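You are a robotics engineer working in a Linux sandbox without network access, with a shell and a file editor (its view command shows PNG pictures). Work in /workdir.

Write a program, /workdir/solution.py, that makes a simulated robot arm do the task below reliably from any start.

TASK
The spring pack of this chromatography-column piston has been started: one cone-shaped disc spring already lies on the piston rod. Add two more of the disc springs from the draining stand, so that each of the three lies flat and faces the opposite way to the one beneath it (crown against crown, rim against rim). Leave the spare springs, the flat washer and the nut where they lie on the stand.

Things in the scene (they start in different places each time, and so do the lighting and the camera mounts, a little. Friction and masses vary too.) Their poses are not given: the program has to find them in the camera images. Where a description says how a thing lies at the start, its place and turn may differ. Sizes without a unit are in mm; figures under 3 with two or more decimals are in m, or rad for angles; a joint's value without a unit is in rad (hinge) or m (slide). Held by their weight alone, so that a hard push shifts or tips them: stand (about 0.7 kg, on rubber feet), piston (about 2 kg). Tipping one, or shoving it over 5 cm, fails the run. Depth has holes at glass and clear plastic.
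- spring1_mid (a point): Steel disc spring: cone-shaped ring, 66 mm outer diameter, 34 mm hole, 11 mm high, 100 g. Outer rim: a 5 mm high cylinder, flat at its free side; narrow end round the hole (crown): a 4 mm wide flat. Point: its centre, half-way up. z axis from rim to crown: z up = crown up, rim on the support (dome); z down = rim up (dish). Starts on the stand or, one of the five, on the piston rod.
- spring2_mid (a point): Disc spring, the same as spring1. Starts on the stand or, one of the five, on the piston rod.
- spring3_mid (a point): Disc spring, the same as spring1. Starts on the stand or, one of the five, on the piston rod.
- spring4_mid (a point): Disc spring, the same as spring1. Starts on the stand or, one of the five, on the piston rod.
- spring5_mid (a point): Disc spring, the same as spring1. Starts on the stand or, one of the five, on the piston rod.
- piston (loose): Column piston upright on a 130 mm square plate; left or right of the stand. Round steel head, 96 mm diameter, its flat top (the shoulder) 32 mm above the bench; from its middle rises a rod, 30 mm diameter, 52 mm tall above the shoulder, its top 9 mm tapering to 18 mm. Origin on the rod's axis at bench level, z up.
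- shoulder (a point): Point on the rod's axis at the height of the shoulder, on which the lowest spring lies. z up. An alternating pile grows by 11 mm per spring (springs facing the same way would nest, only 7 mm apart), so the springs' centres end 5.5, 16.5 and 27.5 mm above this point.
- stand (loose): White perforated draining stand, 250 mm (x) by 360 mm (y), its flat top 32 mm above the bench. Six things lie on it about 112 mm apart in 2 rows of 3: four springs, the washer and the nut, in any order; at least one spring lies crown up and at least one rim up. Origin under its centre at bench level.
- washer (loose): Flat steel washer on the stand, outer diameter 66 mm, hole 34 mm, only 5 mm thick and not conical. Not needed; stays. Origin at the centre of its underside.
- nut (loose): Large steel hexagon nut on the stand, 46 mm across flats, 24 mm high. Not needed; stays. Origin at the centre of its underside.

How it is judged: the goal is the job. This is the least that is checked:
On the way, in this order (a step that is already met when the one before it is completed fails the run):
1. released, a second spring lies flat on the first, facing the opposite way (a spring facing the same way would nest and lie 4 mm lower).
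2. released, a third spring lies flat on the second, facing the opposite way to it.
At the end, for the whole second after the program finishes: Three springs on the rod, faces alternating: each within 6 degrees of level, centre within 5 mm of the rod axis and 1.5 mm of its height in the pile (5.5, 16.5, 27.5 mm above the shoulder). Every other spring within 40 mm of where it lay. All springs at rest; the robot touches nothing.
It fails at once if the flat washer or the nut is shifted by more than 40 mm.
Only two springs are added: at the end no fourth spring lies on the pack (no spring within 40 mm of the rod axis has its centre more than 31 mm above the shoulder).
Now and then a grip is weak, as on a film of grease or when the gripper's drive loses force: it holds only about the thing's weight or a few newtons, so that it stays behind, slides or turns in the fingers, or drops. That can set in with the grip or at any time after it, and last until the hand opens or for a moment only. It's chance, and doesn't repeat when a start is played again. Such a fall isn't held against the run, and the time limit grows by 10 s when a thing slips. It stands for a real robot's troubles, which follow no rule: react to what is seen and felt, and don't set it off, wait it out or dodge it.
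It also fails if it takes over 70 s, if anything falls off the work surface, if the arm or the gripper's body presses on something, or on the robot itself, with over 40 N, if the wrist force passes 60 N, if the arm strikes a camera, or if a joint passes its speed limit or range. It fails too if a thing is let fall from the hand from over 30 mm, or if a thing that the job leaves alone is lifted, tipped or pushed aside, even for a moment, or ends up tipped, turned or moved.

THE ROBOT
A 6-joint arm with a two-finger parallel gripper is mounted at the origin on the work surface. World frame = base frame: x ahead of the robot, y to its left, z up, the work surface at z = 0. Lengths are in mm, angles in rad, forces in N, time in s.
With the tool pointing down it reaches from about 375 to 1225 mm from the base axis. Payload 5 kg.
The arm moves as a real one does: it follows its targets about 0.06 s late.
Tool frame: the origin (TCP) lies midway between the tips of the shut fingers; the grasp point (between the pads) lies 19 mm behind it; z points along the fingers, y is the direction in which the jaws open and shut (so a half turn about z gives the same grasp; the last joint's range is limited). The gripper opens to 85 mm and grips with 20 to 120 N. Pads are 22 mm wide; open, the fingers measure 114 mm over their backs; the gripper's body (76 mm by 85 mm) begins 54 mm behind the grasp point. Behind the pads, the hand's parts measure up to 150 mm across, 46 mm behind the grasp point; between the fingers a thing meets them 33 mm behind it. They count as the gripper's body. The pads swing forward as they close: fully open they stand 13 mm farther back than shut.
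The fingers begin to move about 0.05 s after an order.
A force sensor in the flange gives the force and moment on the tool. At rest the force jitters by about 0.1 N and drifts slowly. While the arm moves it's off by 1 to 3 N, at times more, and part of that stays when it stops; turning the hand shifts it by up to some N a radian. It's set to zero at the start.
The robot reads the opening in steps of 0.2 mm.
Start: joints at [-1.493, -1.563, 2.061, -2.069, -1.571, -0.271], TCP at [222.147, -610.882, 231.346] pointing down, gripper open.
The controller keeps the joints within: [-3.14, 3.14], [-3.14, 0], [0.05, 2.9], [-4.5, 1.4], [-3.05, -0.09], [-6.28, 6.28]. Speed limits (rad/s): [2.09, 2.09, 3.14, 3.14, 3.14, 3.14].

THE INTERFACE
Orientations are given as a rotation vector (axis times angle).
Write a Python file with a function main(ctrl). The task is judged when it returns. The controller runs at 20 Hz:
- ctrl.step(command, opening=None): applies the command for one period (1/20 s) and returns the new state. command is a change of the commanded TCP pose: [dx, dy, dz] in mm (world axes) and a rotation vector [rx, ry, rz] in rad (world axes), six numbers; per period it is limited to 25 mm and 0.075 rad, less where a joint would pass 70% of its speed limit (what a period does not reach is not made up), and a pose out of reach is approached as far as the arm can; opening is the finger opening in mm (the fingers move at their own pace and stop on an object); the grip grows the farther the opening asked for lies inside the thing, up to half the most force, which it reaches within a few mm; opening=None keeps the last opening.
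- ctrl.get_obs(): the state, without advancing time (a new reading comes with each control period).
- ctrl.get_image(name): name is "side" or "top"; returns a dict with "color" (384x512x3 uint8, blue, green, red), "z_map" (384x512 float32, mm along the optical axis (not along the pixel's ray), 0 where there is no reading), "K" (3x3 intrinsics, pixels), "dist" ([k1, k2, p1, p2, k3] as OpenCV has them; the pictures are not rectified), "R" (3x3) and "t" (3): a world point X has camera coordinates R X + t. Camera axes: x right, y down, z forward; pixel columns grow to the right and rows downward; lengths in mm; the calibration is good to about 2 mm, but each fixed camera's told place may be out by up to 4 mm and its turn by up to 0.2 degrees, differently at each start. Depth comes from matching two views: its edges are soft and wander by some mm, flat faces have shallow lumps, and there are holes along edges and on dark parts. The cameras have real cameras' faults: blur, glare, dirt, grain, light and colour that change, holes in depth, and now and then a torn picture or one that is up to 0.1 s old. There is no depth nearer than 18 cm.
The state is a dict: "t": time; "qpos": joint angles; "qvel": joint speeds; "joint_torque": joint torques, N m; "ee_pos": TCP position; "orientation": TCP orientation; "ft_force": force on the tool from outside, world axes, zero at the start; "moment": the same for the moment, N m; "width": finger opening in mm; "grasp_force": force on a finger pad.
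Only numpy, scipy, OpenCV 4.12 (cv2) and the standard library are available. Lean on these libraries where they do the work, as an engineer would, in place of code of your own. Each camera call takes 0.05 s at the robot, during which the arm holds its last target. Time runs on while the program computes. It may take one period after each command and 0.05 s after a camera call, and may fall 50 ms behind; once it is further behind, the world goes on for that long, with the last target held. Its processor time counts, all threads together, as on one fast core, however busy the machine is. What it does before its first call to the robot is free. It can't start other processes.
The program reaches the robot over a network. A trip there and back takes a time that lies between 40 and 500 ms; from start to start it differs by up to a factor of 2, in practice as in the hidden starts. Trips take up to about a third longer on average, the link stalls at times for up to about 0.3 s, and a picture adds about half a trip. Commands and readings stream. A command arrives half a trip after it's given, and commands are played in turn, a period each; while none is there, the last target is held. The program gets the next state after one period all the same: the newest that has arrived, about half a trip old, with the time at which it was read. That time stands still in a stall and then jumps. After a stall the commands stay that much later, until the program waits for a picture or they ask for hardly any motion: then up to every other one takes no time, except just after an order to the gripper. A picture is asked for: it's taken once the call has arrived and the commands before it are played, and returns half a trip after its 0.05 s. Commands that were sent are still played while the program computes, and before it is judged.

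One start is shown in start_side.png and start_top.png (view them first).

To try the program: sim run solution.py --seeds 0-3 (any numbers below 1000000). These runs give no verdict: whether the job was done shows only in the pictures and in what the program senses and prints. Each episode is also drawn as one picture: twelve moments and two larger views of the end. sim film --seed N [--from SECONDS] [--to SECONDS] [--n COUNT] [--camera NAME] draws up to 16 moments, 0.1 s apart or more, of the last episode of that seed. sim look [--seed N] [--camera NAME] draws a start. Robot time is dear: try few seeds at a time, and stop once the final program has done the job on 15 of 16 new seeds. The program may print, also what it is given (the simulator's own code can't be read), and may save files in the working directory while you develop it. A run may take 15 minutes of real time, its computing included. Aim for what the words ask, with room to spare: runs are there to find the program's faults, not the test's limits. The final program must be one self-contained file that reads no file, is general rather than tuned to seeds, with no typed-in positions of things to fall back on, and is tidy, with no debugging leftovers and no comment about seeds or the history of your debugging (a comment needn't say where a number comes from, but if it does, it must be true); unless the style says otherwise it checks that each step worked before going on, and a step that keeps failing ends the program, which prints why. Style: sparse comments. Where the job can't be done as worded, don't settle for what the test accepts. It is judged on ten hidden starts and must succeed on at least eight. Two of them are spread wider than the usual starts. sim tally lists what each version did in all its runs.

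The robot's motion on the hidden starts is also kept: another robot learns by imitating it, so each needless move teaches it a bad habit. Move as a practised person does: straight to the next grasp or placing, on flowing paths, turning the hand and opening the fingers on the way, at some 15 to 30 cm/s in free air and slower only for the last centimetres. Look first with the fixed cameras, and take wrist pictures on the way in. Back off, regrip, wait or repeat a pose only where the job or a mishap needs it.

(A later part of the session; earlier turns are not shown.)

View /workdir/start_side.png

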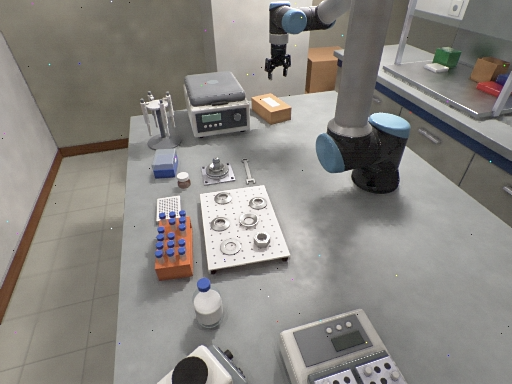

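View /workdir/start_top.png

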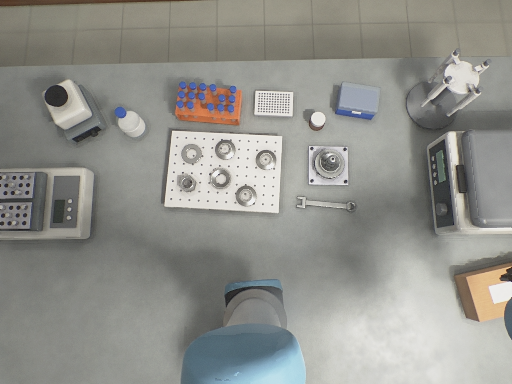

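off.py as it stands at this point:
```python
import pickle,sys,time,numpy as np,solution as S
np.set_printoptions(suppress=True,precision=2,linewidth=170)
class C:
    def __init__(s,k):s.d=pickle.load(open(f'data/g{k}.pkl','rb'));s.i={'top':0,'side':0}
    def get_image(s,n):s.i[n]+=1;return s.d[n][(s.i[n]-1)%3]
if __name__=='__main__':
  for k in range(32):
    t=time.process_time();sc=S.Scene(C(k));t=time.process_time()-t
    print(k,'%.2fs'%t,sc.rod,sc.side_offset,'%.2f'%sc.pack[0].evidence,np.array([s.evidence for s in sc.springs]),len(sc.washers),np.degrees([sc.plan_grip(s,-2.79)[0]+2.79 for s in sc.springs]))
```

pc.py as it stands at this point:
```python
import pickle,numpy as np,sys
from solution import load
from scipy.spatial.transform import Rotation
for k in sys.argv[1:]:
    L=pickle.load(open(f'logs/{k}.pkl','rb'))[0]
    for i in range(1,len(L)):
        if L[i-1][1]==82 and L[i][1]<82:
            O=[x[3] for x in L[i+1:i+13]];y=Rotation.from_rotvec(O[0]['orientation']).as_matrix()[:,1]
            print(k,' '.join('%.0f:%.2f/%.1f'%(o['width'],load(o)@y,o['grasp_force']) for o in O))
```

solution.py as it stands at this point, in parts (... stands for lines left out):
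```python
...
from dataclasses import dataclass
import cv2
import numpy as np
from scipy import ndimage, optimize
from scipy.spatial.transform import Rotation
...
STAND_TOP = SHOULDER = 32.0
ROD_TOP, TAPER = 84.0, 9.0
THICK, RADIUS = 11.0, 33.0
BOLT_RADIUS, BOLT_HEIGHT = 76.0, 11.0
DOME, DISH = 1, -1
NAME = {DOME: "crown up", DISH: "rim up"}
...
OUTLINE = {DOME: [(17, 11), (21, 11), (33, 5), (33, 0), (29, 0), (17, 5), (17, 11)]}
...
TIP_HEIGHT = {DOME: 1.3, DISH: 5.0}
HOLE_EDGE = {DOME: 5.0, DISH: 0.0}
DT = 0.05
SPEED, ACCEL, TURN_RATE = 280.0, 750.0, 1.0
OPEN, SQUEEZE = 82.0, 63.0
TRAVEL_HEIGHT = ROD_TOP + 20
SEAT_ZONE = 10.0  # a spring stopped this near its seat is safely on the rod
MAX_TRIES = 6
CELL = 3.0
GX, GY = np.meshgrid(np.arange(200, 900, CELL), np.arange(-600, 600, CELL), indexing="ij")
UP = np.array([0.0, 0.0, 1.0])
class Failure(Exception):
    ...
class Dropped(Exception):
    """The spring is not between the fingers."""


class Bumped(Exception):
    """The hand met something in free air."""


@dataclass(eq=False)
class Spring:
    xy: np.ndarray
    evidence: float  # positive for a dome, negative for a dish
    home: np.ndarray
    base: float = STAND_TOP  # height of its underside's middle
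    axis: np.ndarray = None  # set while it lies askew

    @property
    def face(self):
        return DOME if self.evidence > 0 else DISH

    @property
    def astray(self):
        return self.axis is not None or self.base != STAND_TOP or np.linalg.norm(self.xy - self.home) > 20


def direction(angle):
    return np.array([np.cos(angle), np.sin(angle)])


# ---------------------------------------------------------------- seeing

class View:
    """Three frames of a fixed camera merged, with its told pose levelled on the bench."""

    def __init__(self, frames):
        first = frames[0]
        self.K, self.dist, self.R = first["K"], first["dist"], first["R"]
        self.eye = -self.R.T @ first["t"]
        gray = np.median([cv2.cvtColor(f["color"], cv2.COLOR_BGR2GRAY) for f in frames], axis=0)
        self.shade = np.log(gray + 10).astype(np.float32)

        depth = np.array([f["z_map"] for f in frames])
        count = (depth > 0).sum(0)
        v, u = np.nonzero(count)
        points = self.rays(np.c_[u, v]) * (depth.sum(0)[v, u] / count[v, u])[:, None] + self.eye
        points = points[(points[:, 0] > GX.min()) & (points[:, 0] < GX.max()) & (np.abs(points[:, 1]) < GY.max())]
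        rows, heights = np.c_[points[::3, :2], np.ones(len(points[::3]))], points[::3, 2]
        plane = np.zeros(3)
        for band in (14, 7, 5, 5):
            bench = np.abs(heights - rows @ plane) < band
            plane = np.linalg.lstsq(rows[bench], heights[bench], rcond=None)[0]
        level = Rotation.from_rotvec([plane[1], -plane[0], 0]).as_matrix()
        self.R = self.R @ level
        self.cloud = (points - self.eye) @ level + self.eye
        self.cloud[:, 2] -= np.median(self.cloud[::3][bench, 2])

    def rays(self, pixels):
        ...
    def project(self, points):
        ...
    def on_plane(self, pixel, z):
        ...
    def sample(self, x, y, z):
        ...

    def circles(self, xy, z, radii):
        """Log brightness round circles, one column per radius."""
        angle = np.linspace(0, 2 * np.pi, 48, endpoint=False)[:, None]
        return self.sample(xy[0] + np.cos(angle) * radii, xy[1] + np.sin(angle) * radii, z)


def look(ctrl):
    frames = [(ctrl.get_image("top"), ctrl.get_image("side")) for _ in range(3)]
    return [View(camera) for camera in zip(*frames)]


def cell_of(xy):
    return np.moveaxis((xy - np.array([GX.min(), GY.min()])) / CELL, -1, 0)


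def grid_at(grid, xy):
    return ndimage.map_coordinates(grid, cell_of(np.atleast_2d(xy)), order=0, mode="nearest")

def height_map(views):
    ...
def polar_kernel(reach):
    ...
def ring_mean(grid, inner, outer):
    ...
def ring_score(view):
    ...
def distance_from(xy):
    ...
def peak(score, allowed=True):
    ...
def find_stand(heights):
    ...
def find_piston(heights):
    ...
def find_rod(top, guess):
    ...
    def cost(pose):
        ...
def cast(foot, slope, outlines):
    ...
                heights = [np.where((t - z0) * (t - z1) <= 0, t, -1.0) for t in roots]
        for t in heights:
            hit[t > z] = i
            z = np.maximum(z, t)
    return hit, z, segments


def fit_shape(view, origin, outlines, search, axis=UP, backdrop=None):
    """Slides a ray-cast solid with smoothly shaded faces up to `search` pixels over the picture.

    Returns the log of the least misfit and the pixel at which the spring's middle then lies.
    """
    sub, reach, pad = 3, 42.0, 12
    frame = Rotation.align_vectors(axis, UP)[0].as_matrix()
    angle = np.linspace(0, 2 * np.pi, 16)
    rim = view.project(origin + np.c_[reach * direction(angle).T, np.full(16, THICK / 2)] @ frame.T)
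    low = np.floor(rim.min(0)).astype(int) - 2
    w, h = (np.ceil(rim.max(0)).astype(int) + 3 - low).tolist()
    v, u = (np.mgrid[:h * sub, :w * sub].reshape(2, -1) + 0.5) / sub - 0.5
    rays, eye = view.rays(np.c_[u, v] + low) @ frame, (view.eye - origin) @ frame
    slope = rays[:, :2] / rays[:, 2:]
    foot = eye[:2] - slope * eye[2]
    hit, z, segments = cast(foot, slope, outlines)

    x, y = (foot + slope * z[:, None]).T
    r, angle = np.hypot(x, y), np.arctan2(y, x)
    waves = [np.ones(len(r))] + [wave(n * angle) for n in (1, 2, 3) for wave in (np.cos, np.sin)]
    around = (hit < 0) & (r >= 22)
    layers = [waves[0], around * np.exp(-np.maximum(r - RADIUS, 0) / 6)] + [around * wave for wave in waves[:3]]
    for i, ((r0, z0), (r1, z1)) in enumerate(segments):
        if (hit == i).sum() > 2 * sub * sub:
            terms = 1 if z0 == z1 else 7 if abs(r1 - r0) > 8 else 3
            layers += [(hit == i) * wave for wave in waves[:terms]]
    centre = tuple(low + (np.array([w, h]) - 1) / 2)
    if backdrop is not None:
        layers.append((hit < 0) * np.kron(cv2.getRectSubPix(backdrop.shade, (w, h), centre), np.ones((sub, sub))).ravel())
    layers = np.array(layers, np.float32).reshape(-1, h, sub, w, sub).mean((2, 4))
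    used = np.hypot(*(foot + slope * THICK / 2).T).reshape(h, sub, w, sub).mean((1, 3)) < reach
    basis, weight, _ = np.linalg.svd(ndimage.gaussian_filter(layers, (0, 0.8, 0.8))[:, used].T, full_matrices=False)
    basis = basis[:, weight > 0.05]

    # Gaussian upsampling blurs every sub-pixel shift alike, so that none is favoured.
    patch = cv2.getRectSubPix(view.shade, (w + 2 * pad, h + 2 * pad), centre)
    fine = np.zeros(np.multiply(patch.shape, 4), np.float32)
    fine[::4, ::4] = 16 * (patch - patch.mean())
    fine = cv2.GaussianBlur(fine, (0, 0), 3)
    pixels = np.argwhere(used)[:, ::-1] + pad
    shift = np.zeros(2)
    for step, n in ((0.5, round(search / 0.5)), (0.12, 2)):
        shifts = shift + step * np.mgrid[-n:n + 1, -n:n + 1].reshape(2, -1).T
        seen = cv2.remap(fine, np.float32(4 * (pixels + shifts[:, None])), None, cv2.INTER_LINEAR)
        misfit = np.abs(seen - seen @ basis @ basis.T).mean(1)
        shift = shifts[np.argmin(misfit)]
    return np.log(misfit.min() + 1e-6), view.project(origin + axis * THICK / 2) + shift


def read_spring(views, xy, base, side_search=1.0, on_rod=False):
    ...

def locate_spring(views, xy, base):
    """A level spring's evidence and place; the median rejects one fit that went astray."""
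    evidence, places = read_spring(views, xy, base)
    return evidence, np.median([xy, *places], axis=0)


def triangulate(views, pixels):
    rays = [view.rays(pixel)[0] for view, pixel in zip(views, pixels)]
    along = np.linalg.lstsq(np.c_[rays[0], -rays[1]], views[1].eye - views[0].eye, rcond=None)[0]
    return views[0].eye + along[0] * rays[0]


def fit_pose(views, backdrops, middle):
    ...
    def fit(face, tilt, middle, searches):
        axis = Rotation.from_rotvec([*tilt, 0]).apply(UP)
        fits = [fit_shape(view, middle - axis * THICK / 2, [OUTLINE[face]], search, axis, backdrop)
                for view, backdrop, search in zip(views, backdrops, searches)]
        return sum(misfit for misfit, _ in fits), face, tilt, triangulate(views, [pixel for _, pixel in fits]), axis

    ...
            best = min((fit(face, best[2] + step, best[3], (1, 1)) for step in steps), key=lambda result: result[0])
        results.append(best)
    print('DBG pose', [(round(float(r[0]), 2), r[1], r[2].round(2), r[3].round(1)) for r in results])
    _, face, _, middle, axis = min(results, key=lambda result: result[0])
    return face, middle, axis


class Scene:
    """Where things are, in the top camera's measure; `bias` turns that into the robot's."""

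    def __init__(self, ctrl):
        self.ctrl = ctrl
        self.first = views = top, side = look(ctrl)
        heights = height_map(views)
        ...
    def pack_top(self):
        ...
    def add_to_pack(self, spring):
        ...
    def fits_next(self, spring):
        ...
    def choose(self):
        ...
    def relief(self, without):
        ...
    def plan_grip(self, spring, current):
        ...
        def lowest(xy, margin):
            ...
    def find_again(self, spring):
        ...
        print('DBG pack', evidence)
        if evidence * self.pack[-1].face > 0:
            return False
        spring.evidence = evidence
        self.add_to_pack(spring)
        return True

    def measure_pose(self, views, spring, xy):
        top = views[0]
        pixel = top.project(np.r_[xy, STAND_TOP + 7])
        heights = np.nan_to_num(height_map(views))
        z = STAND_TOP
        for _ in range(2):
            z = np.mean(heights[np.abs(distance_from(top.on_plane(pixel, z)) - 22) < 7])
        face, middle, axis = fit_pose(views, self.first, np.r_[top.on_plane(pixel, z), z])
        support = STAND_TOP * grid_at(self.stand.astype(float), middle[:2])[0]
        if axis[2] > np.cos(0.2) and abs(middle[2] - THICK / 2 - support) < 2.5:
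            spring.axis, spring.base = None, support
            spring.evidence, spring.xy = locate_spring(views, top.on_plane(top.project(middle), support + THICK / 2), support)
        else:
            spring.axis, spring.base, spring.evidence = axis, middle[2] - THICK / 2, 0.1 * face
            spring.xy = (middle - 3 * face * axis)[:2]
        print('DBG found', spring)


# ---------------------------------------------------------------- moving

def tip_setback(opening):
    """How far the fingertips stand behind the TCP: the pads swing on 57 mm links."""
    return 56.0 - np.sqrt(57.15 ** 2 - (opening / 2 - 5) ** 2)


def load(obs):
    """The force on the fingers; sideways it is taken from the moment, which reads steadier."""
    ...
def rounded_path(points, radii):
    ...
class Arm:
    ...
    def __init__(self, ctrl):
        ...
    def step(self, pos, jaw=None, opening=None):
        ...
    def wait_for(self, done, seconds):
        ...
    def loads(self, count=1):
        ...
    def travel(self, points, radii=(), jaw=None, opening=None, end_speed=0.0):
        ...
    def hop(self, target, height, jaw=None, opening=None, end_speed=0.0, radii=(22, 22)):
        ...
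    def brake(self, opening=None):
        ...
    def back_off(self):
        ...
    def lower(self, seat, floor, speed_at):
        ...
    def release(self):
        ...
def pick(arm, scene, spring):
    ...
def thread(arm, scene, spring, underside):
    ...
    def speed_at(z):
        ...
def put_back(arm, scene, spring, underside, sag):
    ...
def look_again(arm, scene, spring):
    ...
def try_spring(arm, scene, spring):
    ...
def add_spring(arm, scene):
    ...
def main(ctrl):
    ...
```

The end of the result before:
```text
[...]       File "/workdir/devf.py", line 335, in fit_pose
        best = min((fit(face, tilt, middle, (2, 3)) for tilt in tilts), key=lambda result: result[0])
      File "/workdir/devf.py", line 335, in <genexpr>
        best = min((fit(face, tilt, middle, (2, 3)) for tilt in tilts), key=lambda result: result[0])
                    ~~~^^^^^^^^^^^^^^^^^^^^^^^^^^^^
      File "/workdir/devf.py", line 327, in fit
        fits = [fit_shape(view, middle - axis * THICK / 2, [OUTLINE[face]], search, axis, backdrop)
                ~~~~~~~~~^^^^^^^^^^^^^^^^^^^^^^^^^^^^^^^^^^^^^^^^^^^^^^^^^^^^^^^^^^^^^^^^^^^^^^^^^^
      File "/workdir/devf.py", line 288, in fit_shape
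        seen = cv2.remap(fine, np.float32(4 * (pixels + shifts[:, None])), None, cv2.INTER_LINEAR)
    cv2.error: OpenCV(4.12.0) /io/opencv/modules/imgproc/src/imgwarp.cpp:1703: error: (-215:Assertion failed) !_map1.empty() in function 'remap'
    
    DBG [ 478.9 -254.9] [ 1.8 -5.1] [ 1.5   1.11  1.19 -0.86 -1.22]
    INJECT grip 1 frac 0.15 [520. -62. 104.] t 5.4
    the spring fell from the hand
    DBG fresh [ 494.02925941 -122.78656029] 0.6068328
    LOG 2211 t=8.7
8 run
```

```bash
cd /workdir; cat > t7.py <<'E'
import pickle,sys,time,numpy as np,solution as S,cv2
np.set_printoptions(suppress=True,precision=2,linewidth=170)
class C:
    def __init__(s,ims):s.ims=list(ims)
    def get_image(s,n):return s.ims.pop(0)[1]
tiles=[]
for k in sys.argv[1:]:
    k,_,nth=k.partition(':');nth=int(nth or 1)
    L,ims,_=pickle.load(open(f'logs/{k}.pkl','rb'))
    sc=S.Scene(C(ims[:6]+ims[6*nth:]));V=S.look(C(ims[6*nth:]));V[1].eye[:2]+=sc.side_offset
    grips=[L[i][0] for i in range(1,len(L)) if L[i][1]==S.SQUEEZE and L[i-1][1]!=S.SQUEEZE]
    sp=sc.choose()
    if len(grips)>1 and np.linalg.norm(grips[1][:2]-grips[0][:2])>5 and min(np.linalg.norm(s.xy-grips[1][:2]) for s in sc.springs)<8: sc.add_to_pack(sp);sp=sc.choose()
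    print(k,'was',sp.face);t=time.process_time();ok=sc.find_again(sp);print(ok,'%.1fs'%(time.process_time()-t))
    try: print('grip',sc.plan_grip(sp,-2.79))
    except S.Failure as e: print(e)
    ax=S.UP if sp.axis is None else sp.axis
    mid=np.r_[sp.xy,sp.base+5.5] if sp in sc.springs else np.r_[sc.rod,50]
    if sp.axis is not None: mid[:2]+=3*sp.face*ax[:2]
    F=S.Rotation.align_vectors(ax,S.UP)[0].as_matrix();row=[]
    for v in V:
        c=v.project(mid).round().astype(int);z=6;n=40
        im=cv2.resize(cv2.getRectSubPix(np.exp(v.shade),(2*n,2*n),tuple(map(float,c))),None,fx=z,fy=z,interpolation=cv2.INTER_CUBIC)
        im=cv2.cvtColor(cv2.normalize(im,None,0,255,cv2.NORM_MINMAX).astype(np.uint8),cv2.COLOR_GRAY2BGR)
        a=np.linspace(0,6.28,20)
        for r,h in((33,5.5 if sp.face<0 else -.5),(17,5.5*sp.face)):
            for p in v.project(mid+np.c_[r*np.cos(a),r*np.sin(a),0*a+h]@F.T):cv2.circle(im,tuple(((p-c+n)*z).astype(int).tolist()),1,(0,0,255))
        row.append(im)
    im=np.hstack(row);cv2.putText(im,f'{k} {sp.face} {ax} z{mid[2]:.0f}',(2,14),0,.55,(0,255,0));tiles.append(im)
tiles+=[tiles[0]*0]*(len(tiles)%2)
cv2.imwrite('z.png',np.vstack([np.hstack(tiles[i:i+2]) for i in range(0,len(tiles),2)]))
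E
python3 - <<'E'
s=open('solution.py').read()
def rep(a,b):
    global s
    assert s.count(a)==1,a
    s=s.replace(a,b)
rep('''        fits = [fit_shape(view, middle - axis''','''        if min(axis @ (view.eye - middle) / np.linalg.norm(view.eye - middle) for view in views) < 0.15:
            return np.inf, face, tilt, middle, axis
        fits = [fit_shape(view, middle - axis''')
open('solution.py','w').write(s)
E
OMP_NUM_THREADS=1 python3 t7.py 65734 16088 67962 74072 83969 2021 76519 2211 | grep -v conical
```

View /workdir/z.png

```text
65734 was -1
DBG fresh [595.52 -95.72] 0.61403257
DBG pose [(-6.74, 1, array([ 0.42, -0.42]), array([603.1, -94.8,  -1. ])), (-7.25, -1, array([ 0.42, -0.42]), array([607.3, -95.1,  -0.7]))]
DBG found Spring(xy=array([606.12, -96.34]), evidence=-0.1, home=array([613.8 , 136.62]), base=np.float64(-6.18714502116336), axis=array([-0.4 , -0.4 ,  0.83]))
True 0.7s
grip (np.float64(-3.941917306316258), np.float64(1.2))
16088 was -1
DBG fresh [ 553.89 -105.71] 0.37718445
DBG pose [(-6.78, 1, array([0.42, 0.27]), array([557.1, -98.2,  68.2])), (-7.06, -1, array([0.49, 0.27]), array([ 559. , -103.8,   29.9]))]
DBG found Spring(xy=array([ 559.81, -105.24]), evidence=-0.1, home=array([ 513.21, -236.8 ]), base=np.float64(24.432811407293002), axis=array([ 0.26, -0.47,  0.84]))
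True 0.7s
there is no room for the fingers beside a spring
67962 was -1
DBG fresh [499.38 -78.16] 0.3990334
DBG pose [(-8.15, 1, array([0.57, 0.49]), array([487. , -70.9,  23.1])), (-8.76, -1, array([0.57, 0.42]), array([486.9, -71.5,  26.5]))]
DBG found Spring(xy=array([488.06, -73.09]), evidence=-0.1, home=array([485.97,  49.86]), base=np.float64(20.953380898737578), axis=array([ 0.39, -0.53,  0.76]))
True 0.7s
grip (np.float64(-2.5282006122008505), np.float64(20.953380898737578))
74072 was -1
DBG fresh [535.47 -96.  ] 0.4457512
DBG pose [(-8.03, 1, array([0.52, 0.  ]), array([ 549.6, -105. ,  -19.7])), (-8.32, -1, array([0.52, 0.  ]), array([547.7, -99.9, -14.6]))]
DBG found Spring(xy=array([ 547.71, -101.37]), evidence=-0.1, home=array([516.79,  -8.79]), base=np.float64(-20.114737481863585), axis=array([ 0.  , -0.5 ,  0.87]))
True 0.7s
there is no room for the fingers beside a spring
83969 was -1
DBG fresh [448.45 -11.55] 0.5264426
DBG pose [(-6.33, 1, array([0.52, 0.  ]), array([450.8,  -9.3,  -1.6])), (-6.79, -1, array([0.52, 0.  ]), array([451. ,  -6.9,   0.2]))]
DBG found Spring(xy=array([451.02,  -8.37]), evidence=-0.1, home=array([ 495.34, -121.79]), base=np.float64(-5.334040366992895), axis=array([ 0.  , -0.5 ,  0.87]))
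True 0.7s
grip (np.float64(-3.156519142918809), np.float64(1.2))
2021 was -1
DBG fresh [499.61 -68.12] 0.25930408
DBG pose [(-7.19, 1, array([ 0.3 , -0.19]), array([502.7, -68.1,   1.4])), (-7.87, -1, array([0.52, 0.  ]), array([503.5, -70.1, -14.1]))]
DBG found Spring(xy=array([503.47, -71.61]), evidence=-0.1, home=array([ 510.3 , -274.42]), base=np.float64(-19.58135471353603), axis=array([ 0.  , -0.5 ,  0.87]))
True 0.8s
there is no room for the fingers beside a spring
76519 was -1
DBG fresh [ 581.01 -225.16] 0.5217786
DBG pose [(-7.43, 1, array([0.42, 0.2 ]), array([ 584.2, -229.1,   18.3])), (-7.84, -1, array([0., 0.]), array([ 582.3, -227.2,   37. ]))]
DBG found Spring(xy=array([ 581.87, -227.06]), evidence=np.float32(-1.4397085), home=array([ 581.88, -226.49]), base=np.float64(32.0), axis=None)
True 0.7s
grip (np.float64(-2.79), np.float64(37.0))
2211 was -1
DBG fresh [ 494.03 -122.79] 0.6068328
DBG pose [(-8.51, 1, array([ 0.45, -0.07]), array([ 495.8, -120.8,   30.9])), (-8.45, -1, array([ 0.45, -0.07]), array([ 494.2, -124.5,   26.8]))]
DBG found Spring(xy=array([ 496.03, -119.53]), evidence=0.1, home=array([530.41, -18.24]), base=np.float64(25.42619968145027), axis=array([-0.07, -0.43,  0.9 ]))
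True 0.7s
grip (np.float64(-3.3135987755982987), np.float64(21.72619968145027))
```

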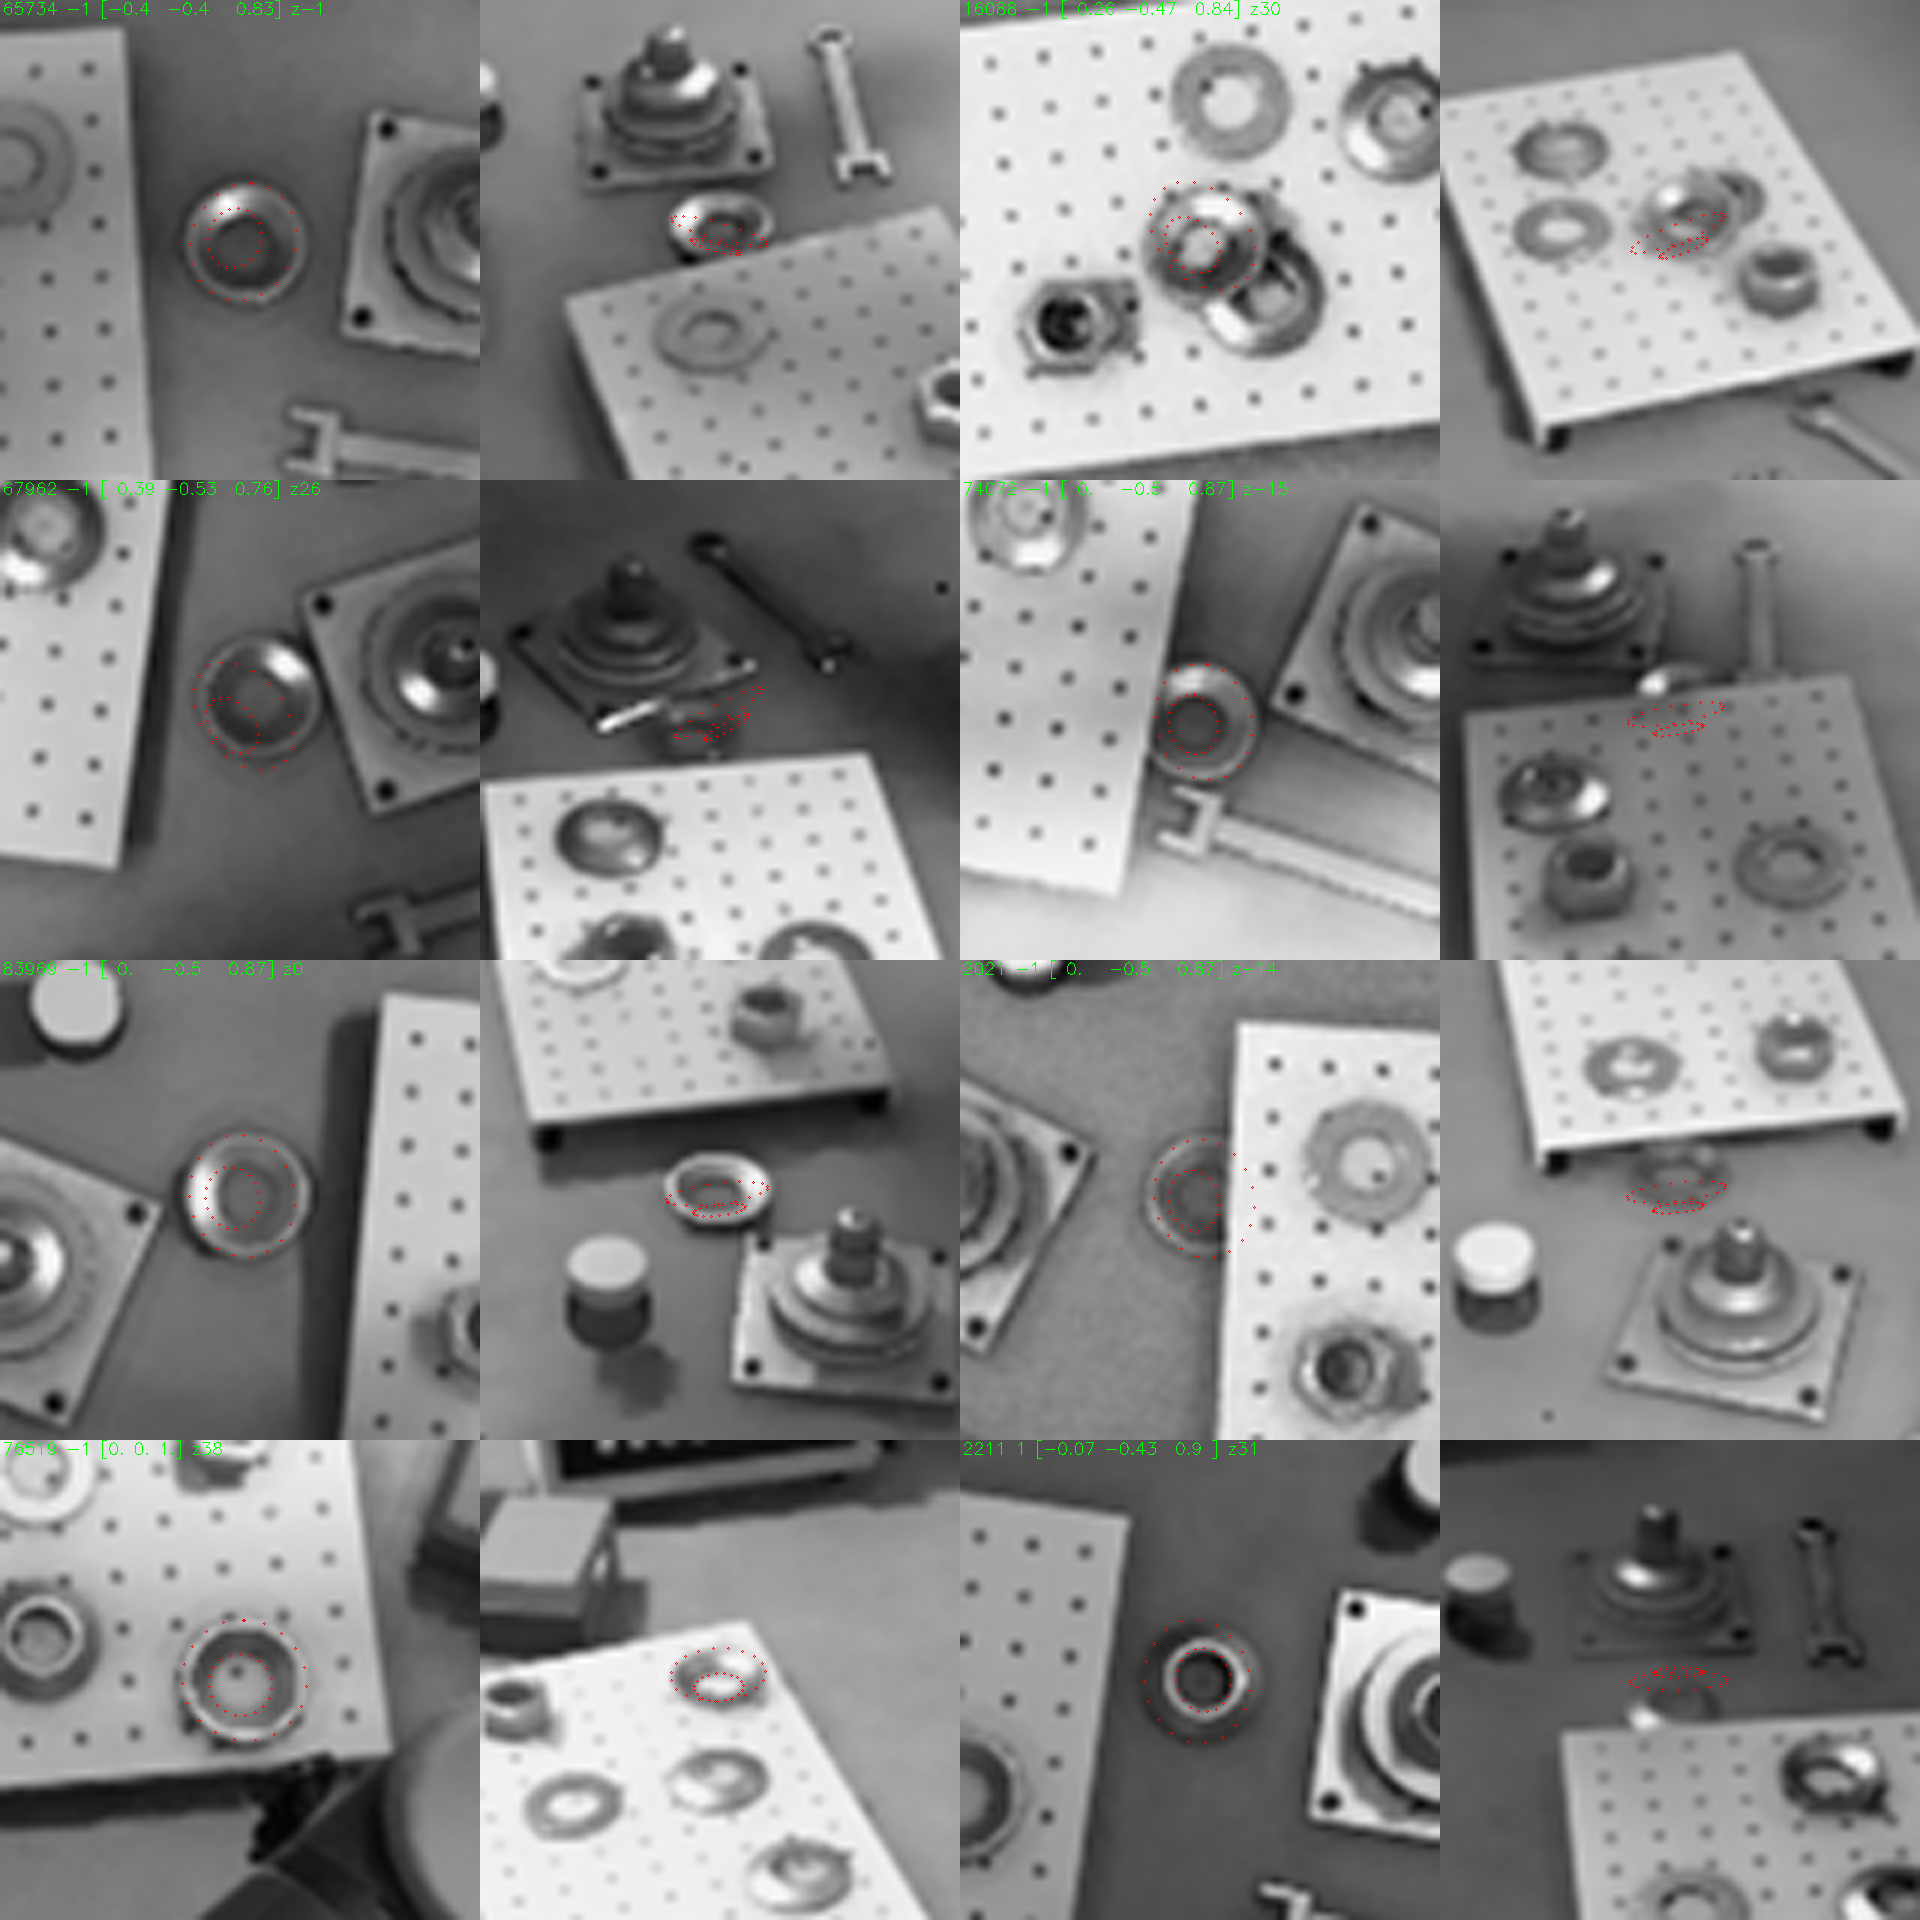

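```bash
cd /workdir; python3 - <<'E'
s=open('solution.py').read()
def rep(a,b):
    global s
    assert s.count(a)==1,a
    s=s.replace(a,b)
def between(a,b,new):
    global s
    i=s.index(a);j=s.index(b,i) if b else len(s)
    s=s[:i]+new+s[j:]
between('def fit_shape','    x, y = (foot','''def hoop(xy, z, radius):
    return np.c_[xy + radius * direction(np.linspace(0, 2 * np.pi, 24)).T, np.full(24, z)]


def fit_shape(view, origin, outlines, search, axis=UP, setting=None):
    """Slides a ray-cast solid with smoothly shaded faces up to `search` pixels over the picture.

    Returns the log of the least misfit and the pixel at which the spring's middle then lies.
    """
    sub, pad = 3, 12
    window = view.project(setting.window if setting else hoop(origin[:2], origin[2] + THICK / 2, 42))
    low = np.floor(window.min(0)).astype(int) - 2
    w, h = (np.ceil(window.max(0)).astype(int) + 3 - low).tolist()
    hull = cv2.convexHull(np.int32(16 * (window - low)))
    used = cv2.fillConvexPoly(np.zeros((h, w), np.uint8), hull, 1, shift=4) > 0
    v, u = (np.mgrid[:h * sub, :w * sub].reshape(2, -1) + 0.5) / sub - 0.5
    frame = Rotation.align_vectors(axis, UP)[0].as_matrix()
    rays = view.rays(np.c_[u, v] + low)
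    local, eye = rays @ frame, (view.eye - origin) @ frame
    slope = local[:, :2] / local[:, 2:]
    foot = eye[:2] - slope * eye[2]
    hit, z, segments = cast(foot, slope, outlines)
    if setting:
        to_stand = (STAND_TOP - view.eye[2]) / rays[:, 2]
        over_stand = grid_at(setting.stand, (view.eye + rays * to_stand[:, None])[:, :2])
        hit[over_stand & (to_stand < (z - eye[2]) / local[:, 2])] = -1

''')
between('    if backdrop is not None:','    layers = np.array','''    if setting:
        backdrop = cv2.getRectSubPix(setting.backdrops[view.name].shade, (w, h), centre)
        layers.append((hit < 0) * np.kron(backdrop, np.ones((sub, sub))).ravel())
''')
rep("    used = np.hypot(*(foot + slope * THICK / 2).T).reshape(h, sub, w, sub).mean((1, 3)) < reach\n","")
rep('''    def __init__(self, frames):
        first = frames[0]
''','''    def __init__(self, name, frames):
        self.name, first = name, frames[0]
''')
between('def look(','def cell_of','''def look(ctrl):
    names = ("top", "side")
    frames = [[ctrl.get_image(name) for name in names] for _ in range(3)]
    return [View(*camera) for camera in zip(names, zip(*frames))]


''')
rep('def direction(','''@dataclass
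class Setting:
    """What a fallen spring is seen against."""
    window: np.ndarray  # points that span the part of the picture to be explained
    backdrops: dict  # the views from the start, by camera name
    stand: np.ndarray


def direction(''')
between('def triangulate','class Scene','''def fit_resting_pose(views, setting, pixel, support, may_lean):
    """The best pose of a spring seen from above at `pixel`, its lowest edge on the support.

    Returns the misfit, the face, the middle and the upward axis.
    """
    top = views[0]

    def fit(face, tilt):
        axis = Rotation.from_rotvec([*tilt, 0]).apply(UP)
        lean = np.linalg.norm(axis[:2])
        z = support + max(r * lean + (THICK / 2 - h) * axis[2] for r, h in OUTLINE[face])
        middle = np.r_[top.on_plane(pixel, z), z]
        misfit = 0.1 * (lean > 0)
        for view, search in zip(views, (1.5, 0.5)):
            cost, seen = fit_shape(view, middle - axis * THICK / 2, [OUTLINE[face]], search, axis, setting)
            misfit += cost
            if view is top:
                middle[:2] = top.on_plane(seen, z)
        return misfit, face, middle, axis, tilt

    def best_of(candidates):
        return min(candidates, key=lambda candidate: candidate[0])

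    rings = ((0.0, 1), (0.25, 6), (0.5, 8), (0.8, 8)) if may_lean else ((0.0, 1),)
    tilts = [size * direction(angle) for size, count in rings for angle in np.arange(count) * 2 * np.pi / count]
    poses = [best_of(fit(face, tilt) for tilt in tilts) for face in (DOME, DISH)]
    for size in (0.15, 0.07) if may_lean else ():
        steps = size * direction(np.arange(4) * np.pi / 2).T
        poses = [best_of([pose] + [fit(pose[1], pose[4] + step) for step in steps]) for pose in poses]
    print('DBG pose', support, [(round(float(r[0]), 2), r[1], r[4].round(2), r[2].round(1)) for r in poses])
    return best_of(poses)[:4]


''')
between('    def measure_pose','# ---------------------------------------------------------------- moving','''    def measure_pose(self, views, spring, xy):
        top = views[0]
        pixel = top.project(np.r_[xy, STAND_TOP + 7])
        cover = self.stand[distance_from(xy) < 15].mean()
        supports = [height for height, possible in ((STAND_TOP, cover > 0.2), (0.0, cover < 0.9)) if possible]
        window = np.vstack([hoop(top.on_plane(pixel, z), z, 42) for z in (min(supports) + 3, max(supports) + 30)])
        setting = Setting(window, {view.name: view for view in self.first}, self.stand)
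        relief = self.relief(spring)
        poses = []
        for support in supports:
            may_lean = relief[distance_from(top.on_plane(pixel, support + 8)) < RADIUS + 2].max() > support
            poses.append((*fit_resting_pose(views, setting, pixel, support, may_lean), support))
        _, face, middle, axis, support = min(poses, key=lambda pose: pose[0])
        spring.evidence = 0.2 * face
        if axis[2] > np.cos(0.1):
            spring.xy, spring.base, spring.axis = middle[:2], support, None
        else:
            spring.xy, spring.base, spring.axis = (middle - 3 * face * axis)[:2], middle[2] - THICK / 2, axis
        print('DBG found', spring)


''')
open('solution.py','w').write(s)
E
OMP_NUM_THREADS=1 python3 t7.py 65734 16088 67962 74072 83969 2021 76519 2211 | grep -v conical;OMP_NUM_THREADS=1 python3 off.py | grep -v DBG | cut -c1-90
```

View /workdir/z.png

```text
65734 was -1
DBG fresh [595.52 -95.72] 0.61403257
DBG pose 0.0 [(-6.1, 1, array([0.03, 0.22]), array([604.6, -99.3,  12.5])), (-6.42, -1, array([0., 0.]), array([604.2, -97.9,   5.5]))]
DBG found Spring(xy=array([604.18, -97.88]), evidence=-0.2, home=array([613.8 , 136.62]), base=0.0, axis=None)
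True 0.9s
grip (np.float64(-2.8423598775598298), 5.0)
16088 was -1
DBG fresh [ 553.89 -105.71] 0.37718445
DBG pose 32.0 [(-5.93, 1, array([-0.12,  0.37]), array([ 552.7, -105.2,   49.6])), (-6.28, -1, array([-0.2 ,  0.22]), array([ 552.8, -106.5,   43.4]))]
DBG found Spring(xy=array([ 553.46, -105.93]), evidence=-0.2, home=array([ 513.19, -236.8 ]), base=np.float64(37.92635112917252), axis=array([0.21, 0.2 , 0.96]))
True 0.9s
grip (np.float64(-3.6801179185171082), np.float64(38.2))
67962 was -1
DBG fresh [499.38 -78.16] 0.3990334
DBG pose 0.0 [(-6.31, 1, array([0., 0.]), array([500.1, -81.5,   5.5])), (-6.5, -1, array([0., 0.]), array([503.4, -82.2,   5.5]))]
DBG found Spring(xy=array([503.44, -82.19]), evidence=-0.2, home=array([485.97,  49.86]), base=0.0, axis=None)
True 0.2s
grip (np.float64(-2.79), 5.0)
74072 was -1
DBG fresh [535.47 -96.  ] 0.4457512
DBG pose 0.0 [(-6.34, 1, array([0., 0.]), array([540.9, -97.8,   5.5])), (-6.44, -1, array([0., 0.]), array([541.2, -97.3,   5.5]))]
DBG found Spring(xy=array([541.24, -97.29]), evidence=-0.2, home=array([516.79,  -8.79]), base=0.0, axis=None)
True 0.9s
there is no room for the fingers beside a spring
83969 was -1
DBG fresh [448.45 -11.55] 0.5264426
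DBG pose 0.0 [(-5.62, 1, array([0., 0.]), array([453.2, -13.3,   5.5])), (-6.1, -1, array([0., 0.]), array([450.4, -10.8,   5.5]))]
DBG found Spring(xy=array([450.37, -10.82]), evidence=-0.2, home=array([ 495.14, -121.79]), base=0.0, axis=None)
True 0.2s
grip (np.float64(-2.79), 5.0)
2021 was -1
DBG fresh [499.61 -68.12] 0.25930408
DBG pose 0.0 [(-6.67, 1, array([-0.15,  0.  ]), array([503.8, -67.6,  10.4])), (-6.75, -1, array([-0.  ,  0.08]), array([505.1, -69.5,   7.2]))]
DBG found Spring(xy=array([505.12, -69.47]), evidence=-0.2, home=array([ 511.02, -273.6 ]), base=0.0, axis=None)
True 1.0s
grip (np.float64(-3.2088790204786393), 5.0)
76519 was -1
DBG fresh [ 581.01 -225.16] 0.5217786
DBG pose 32.0 [(-7.42, 1, array([0., 0.]), array([ 581. , -225.8,   37.5])), (-7.86, -1, array([0., 0.]), array([ 581.8, -226.3,   37.5]))]
DBG found Spring(xy=array([ 581.77, -226.29]), evidence=-0.2, home=array([ 581.88, -227.21]), base=32.0, axis=None)
True 0.2s
grip (np.float64(-2.79), 37.0)
2211 was -1
DBG fresh [ 494.03 -122.79] 0.6068328
DBG pose 0.0 [(-7.29, 1, array([0.12, 0.07]), array([ 498.8, -124.3,   10.1])), (-6.82, -1, array([0., 0.]), array([ 504.7, -128.5,    5.5]))]
DBG found Spring(xy=array([ 498.6 , -123.91]), evidence=0.2, home=array([530.85, -18.34]), base=np.float64(4.601875655290588), axis=array([ 0.07, -0.12,  0.99]))
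True 0.9s
grip (np.float64(-3.6277580409572785), np.float64(1.2))
0 0.42s [ 552.27 -172.3 ] [ 1.37 -1.98] -0.35 [ 0.59  0.46  0.21 -0.34] 1 [0. 3. 0. 0.]
1 0.38s [503.7  244.41] [ 0.53 -5.56] 0.78 [ 0.9  -0.94  0.81 -1.61] 1 [0. 0. 0. 0.]
2 0.40s [ 471.73 -173.39] [-2.21 -0.62] -0.81 [-1.13  0.78  0.73  0.42] 1 [0. 0. 0. 0.]
3 0.38s [510.56 211.56] [-3.5  -0.64] -0.40 [ 0.9   0.74  0.56 -0.96] 1 [0. 0. 0. 0.]
4 0.39s [ 556.45 -133.39] [-2.8  -4.14] -0.31 [ 0.59  0.47  0.42 -1.41] 1 [ 6.  0.  0. 21.
5 0.38s [472.37 158.12] [-2.65  0.75] 0.68 [-0.96 -0.68  0.72  0.59] 1 [0. 0. 0. 0.]
6 0.39s [637.99 281.06] [-6.48 -3.28] 0.52 [ 1.1   0.4  -1.05 -1.39] 1 [0. 0. 0. 0.]
7 0.41s [ 576.05 -206.97] [ 0.33 -1.18] 0.49 [ 0.91  0.87 -0.87 -0.93] 1 [ 0. 18.  0. 12.]
8 0.40s [ 592.42 -219.93] [-5.21  4.75] 0.53 [ 0.62 -1.03  0.8  -0.6 ] 1 [0. 0. 0. 0.]
9 0.40s [ 610.51 -222.46] [ 1.34 -0.16] -0.50 [ 0.86  0.97  1.22 -0.75] 1 [ 0. 21. 21.  0.
10 0.37s [583.46 179.45] [-0.36 -2.86] -0.35 [ 0.77 -1.06  0.74  0.78] 1 [0. 0. 0. 0.]
11 0.38s [ 522.38 -186.64] [-0.3  -7.03] 0.70 [ 0.49  0.89 -0.44 -1.13] 1 [0. 0. 0. 0.]
12 0.37s [410.37 118.29] [-4.68  0.73] 0.64 [ 0.22  0.94 -0.62 -0.76] 1 [0. 0. 0. 0.]
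13 0.38s [660.02 216.99] [-3.22  2.54] -0.92 [ 0.78  0.5   0.72 -1.34] 1 [15.  0.  0.  0.]
14 0.38s [504.21  74.84] [-1.85  1.52] -0.66 [ 0.5   0.97  0.64 -0.96] 1 [0. 0. 0. 0.]
15 0.38s [ 478.95 -254.94] [ 2.46 -5.69] 1.28 [ 1.08  1.14 -0.95 -1.15] 1 [0. 0. 0. 0.]
16 0.38s [516.02  75.98] [-5.63  5.57] -0.81 [ 1.2   1.05  0.7  -1.38] 1 [3. 0. 0. 3.]
17 0.38s [465.55 219.37] [-0.47 -3.1 ] -0.44 [ 0.47  0.98  0.82 -1.2 ] 1 [6. 0. 0. 0.]
18 0.39s [ 497.48 -168.57] [-1.54  2.84] 0.30 [ 0.6  -0.42  0.31 -0.61] 1 [15.  6.  0. 15.
19 0.38s [615.53 269.03] [-1.63  5.04] -1.30 [ 1.21  1.06  0.82 -0.65] 1 [6. 6. 0. 0.]
20 0.36s [493.48 235.61] [-1.36  0.47] -0.26 [ 0.84 -0.79  0.33  0.51] 1 [0. 0. 0. 0.]
21 0.37s [585.64 234.34] [-3.96 -3.61] 1.21 [ 0.39 -0.8   0.48 -0.96] 1 [ 0. 15.  0.  0.]
22 0.38s [ 607.63 -267.44] [ 3.11 -2.1 ] 0.20 [ 1.39  1.16 -2.17 -1.82] 1 [0. 0. 0. 0.]
23 0.38s [ 588.26 -208.82] [-2.18 -1.08] 1.06 [ 0.88 -0.68  1.05 -1.24] 1 [0. 0. 0. 0.]
24 0.36s [452.45 213.49] [-3.27  4.29] 0.82 [ 0.63  0.69 -0.78 -0.62] 1 [0. 0. 0. 0.]
25 0.37s [ 562.43 -181.56] [-0.12 -0.04] 0.72 [ 0.71  0.88 -0.85 -1.  ] 1 [9. 0. 0. 0.]
26 0.35s [ 623.68 -241.19] [-5.26 -1.79] -0.18 [ 0.81  0.91  0.45 -0.51] 1 [0. 6. 0. 0.]
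27 0.34s [547.74 180.69] [ 2.84 -1.93] 0.70 [ 0.26  0.66 -0.62 -1.02] 1 [0. 0. 0. 0.]
28 0.35s [ 515.76 -197.83] [-1.66 -1.62] 0.51 [ 0.93  0.94 -1.03 -1.25] 1 [0. 0. 9. 0.]
29 0.40s [ 527.03 -132.24] [ 0.25 -1.42] 0.25 [ 1.12  1.2  -1.87 -0.98] 1 [0. 0. 0. 0.]
30 0.39s [ 515.84 -135.59] [-9.3  -0.36] -0.65 [ 1.29  1.08  1.28 -1.17] 1 [0. 0. 0. 0.]
31 0.36s [645.05 189.95] [4.35 0.65] 0.40 [ 0.68  0.68 -0.85 -0.64] 1 [0. 0. 0. 0.]
```

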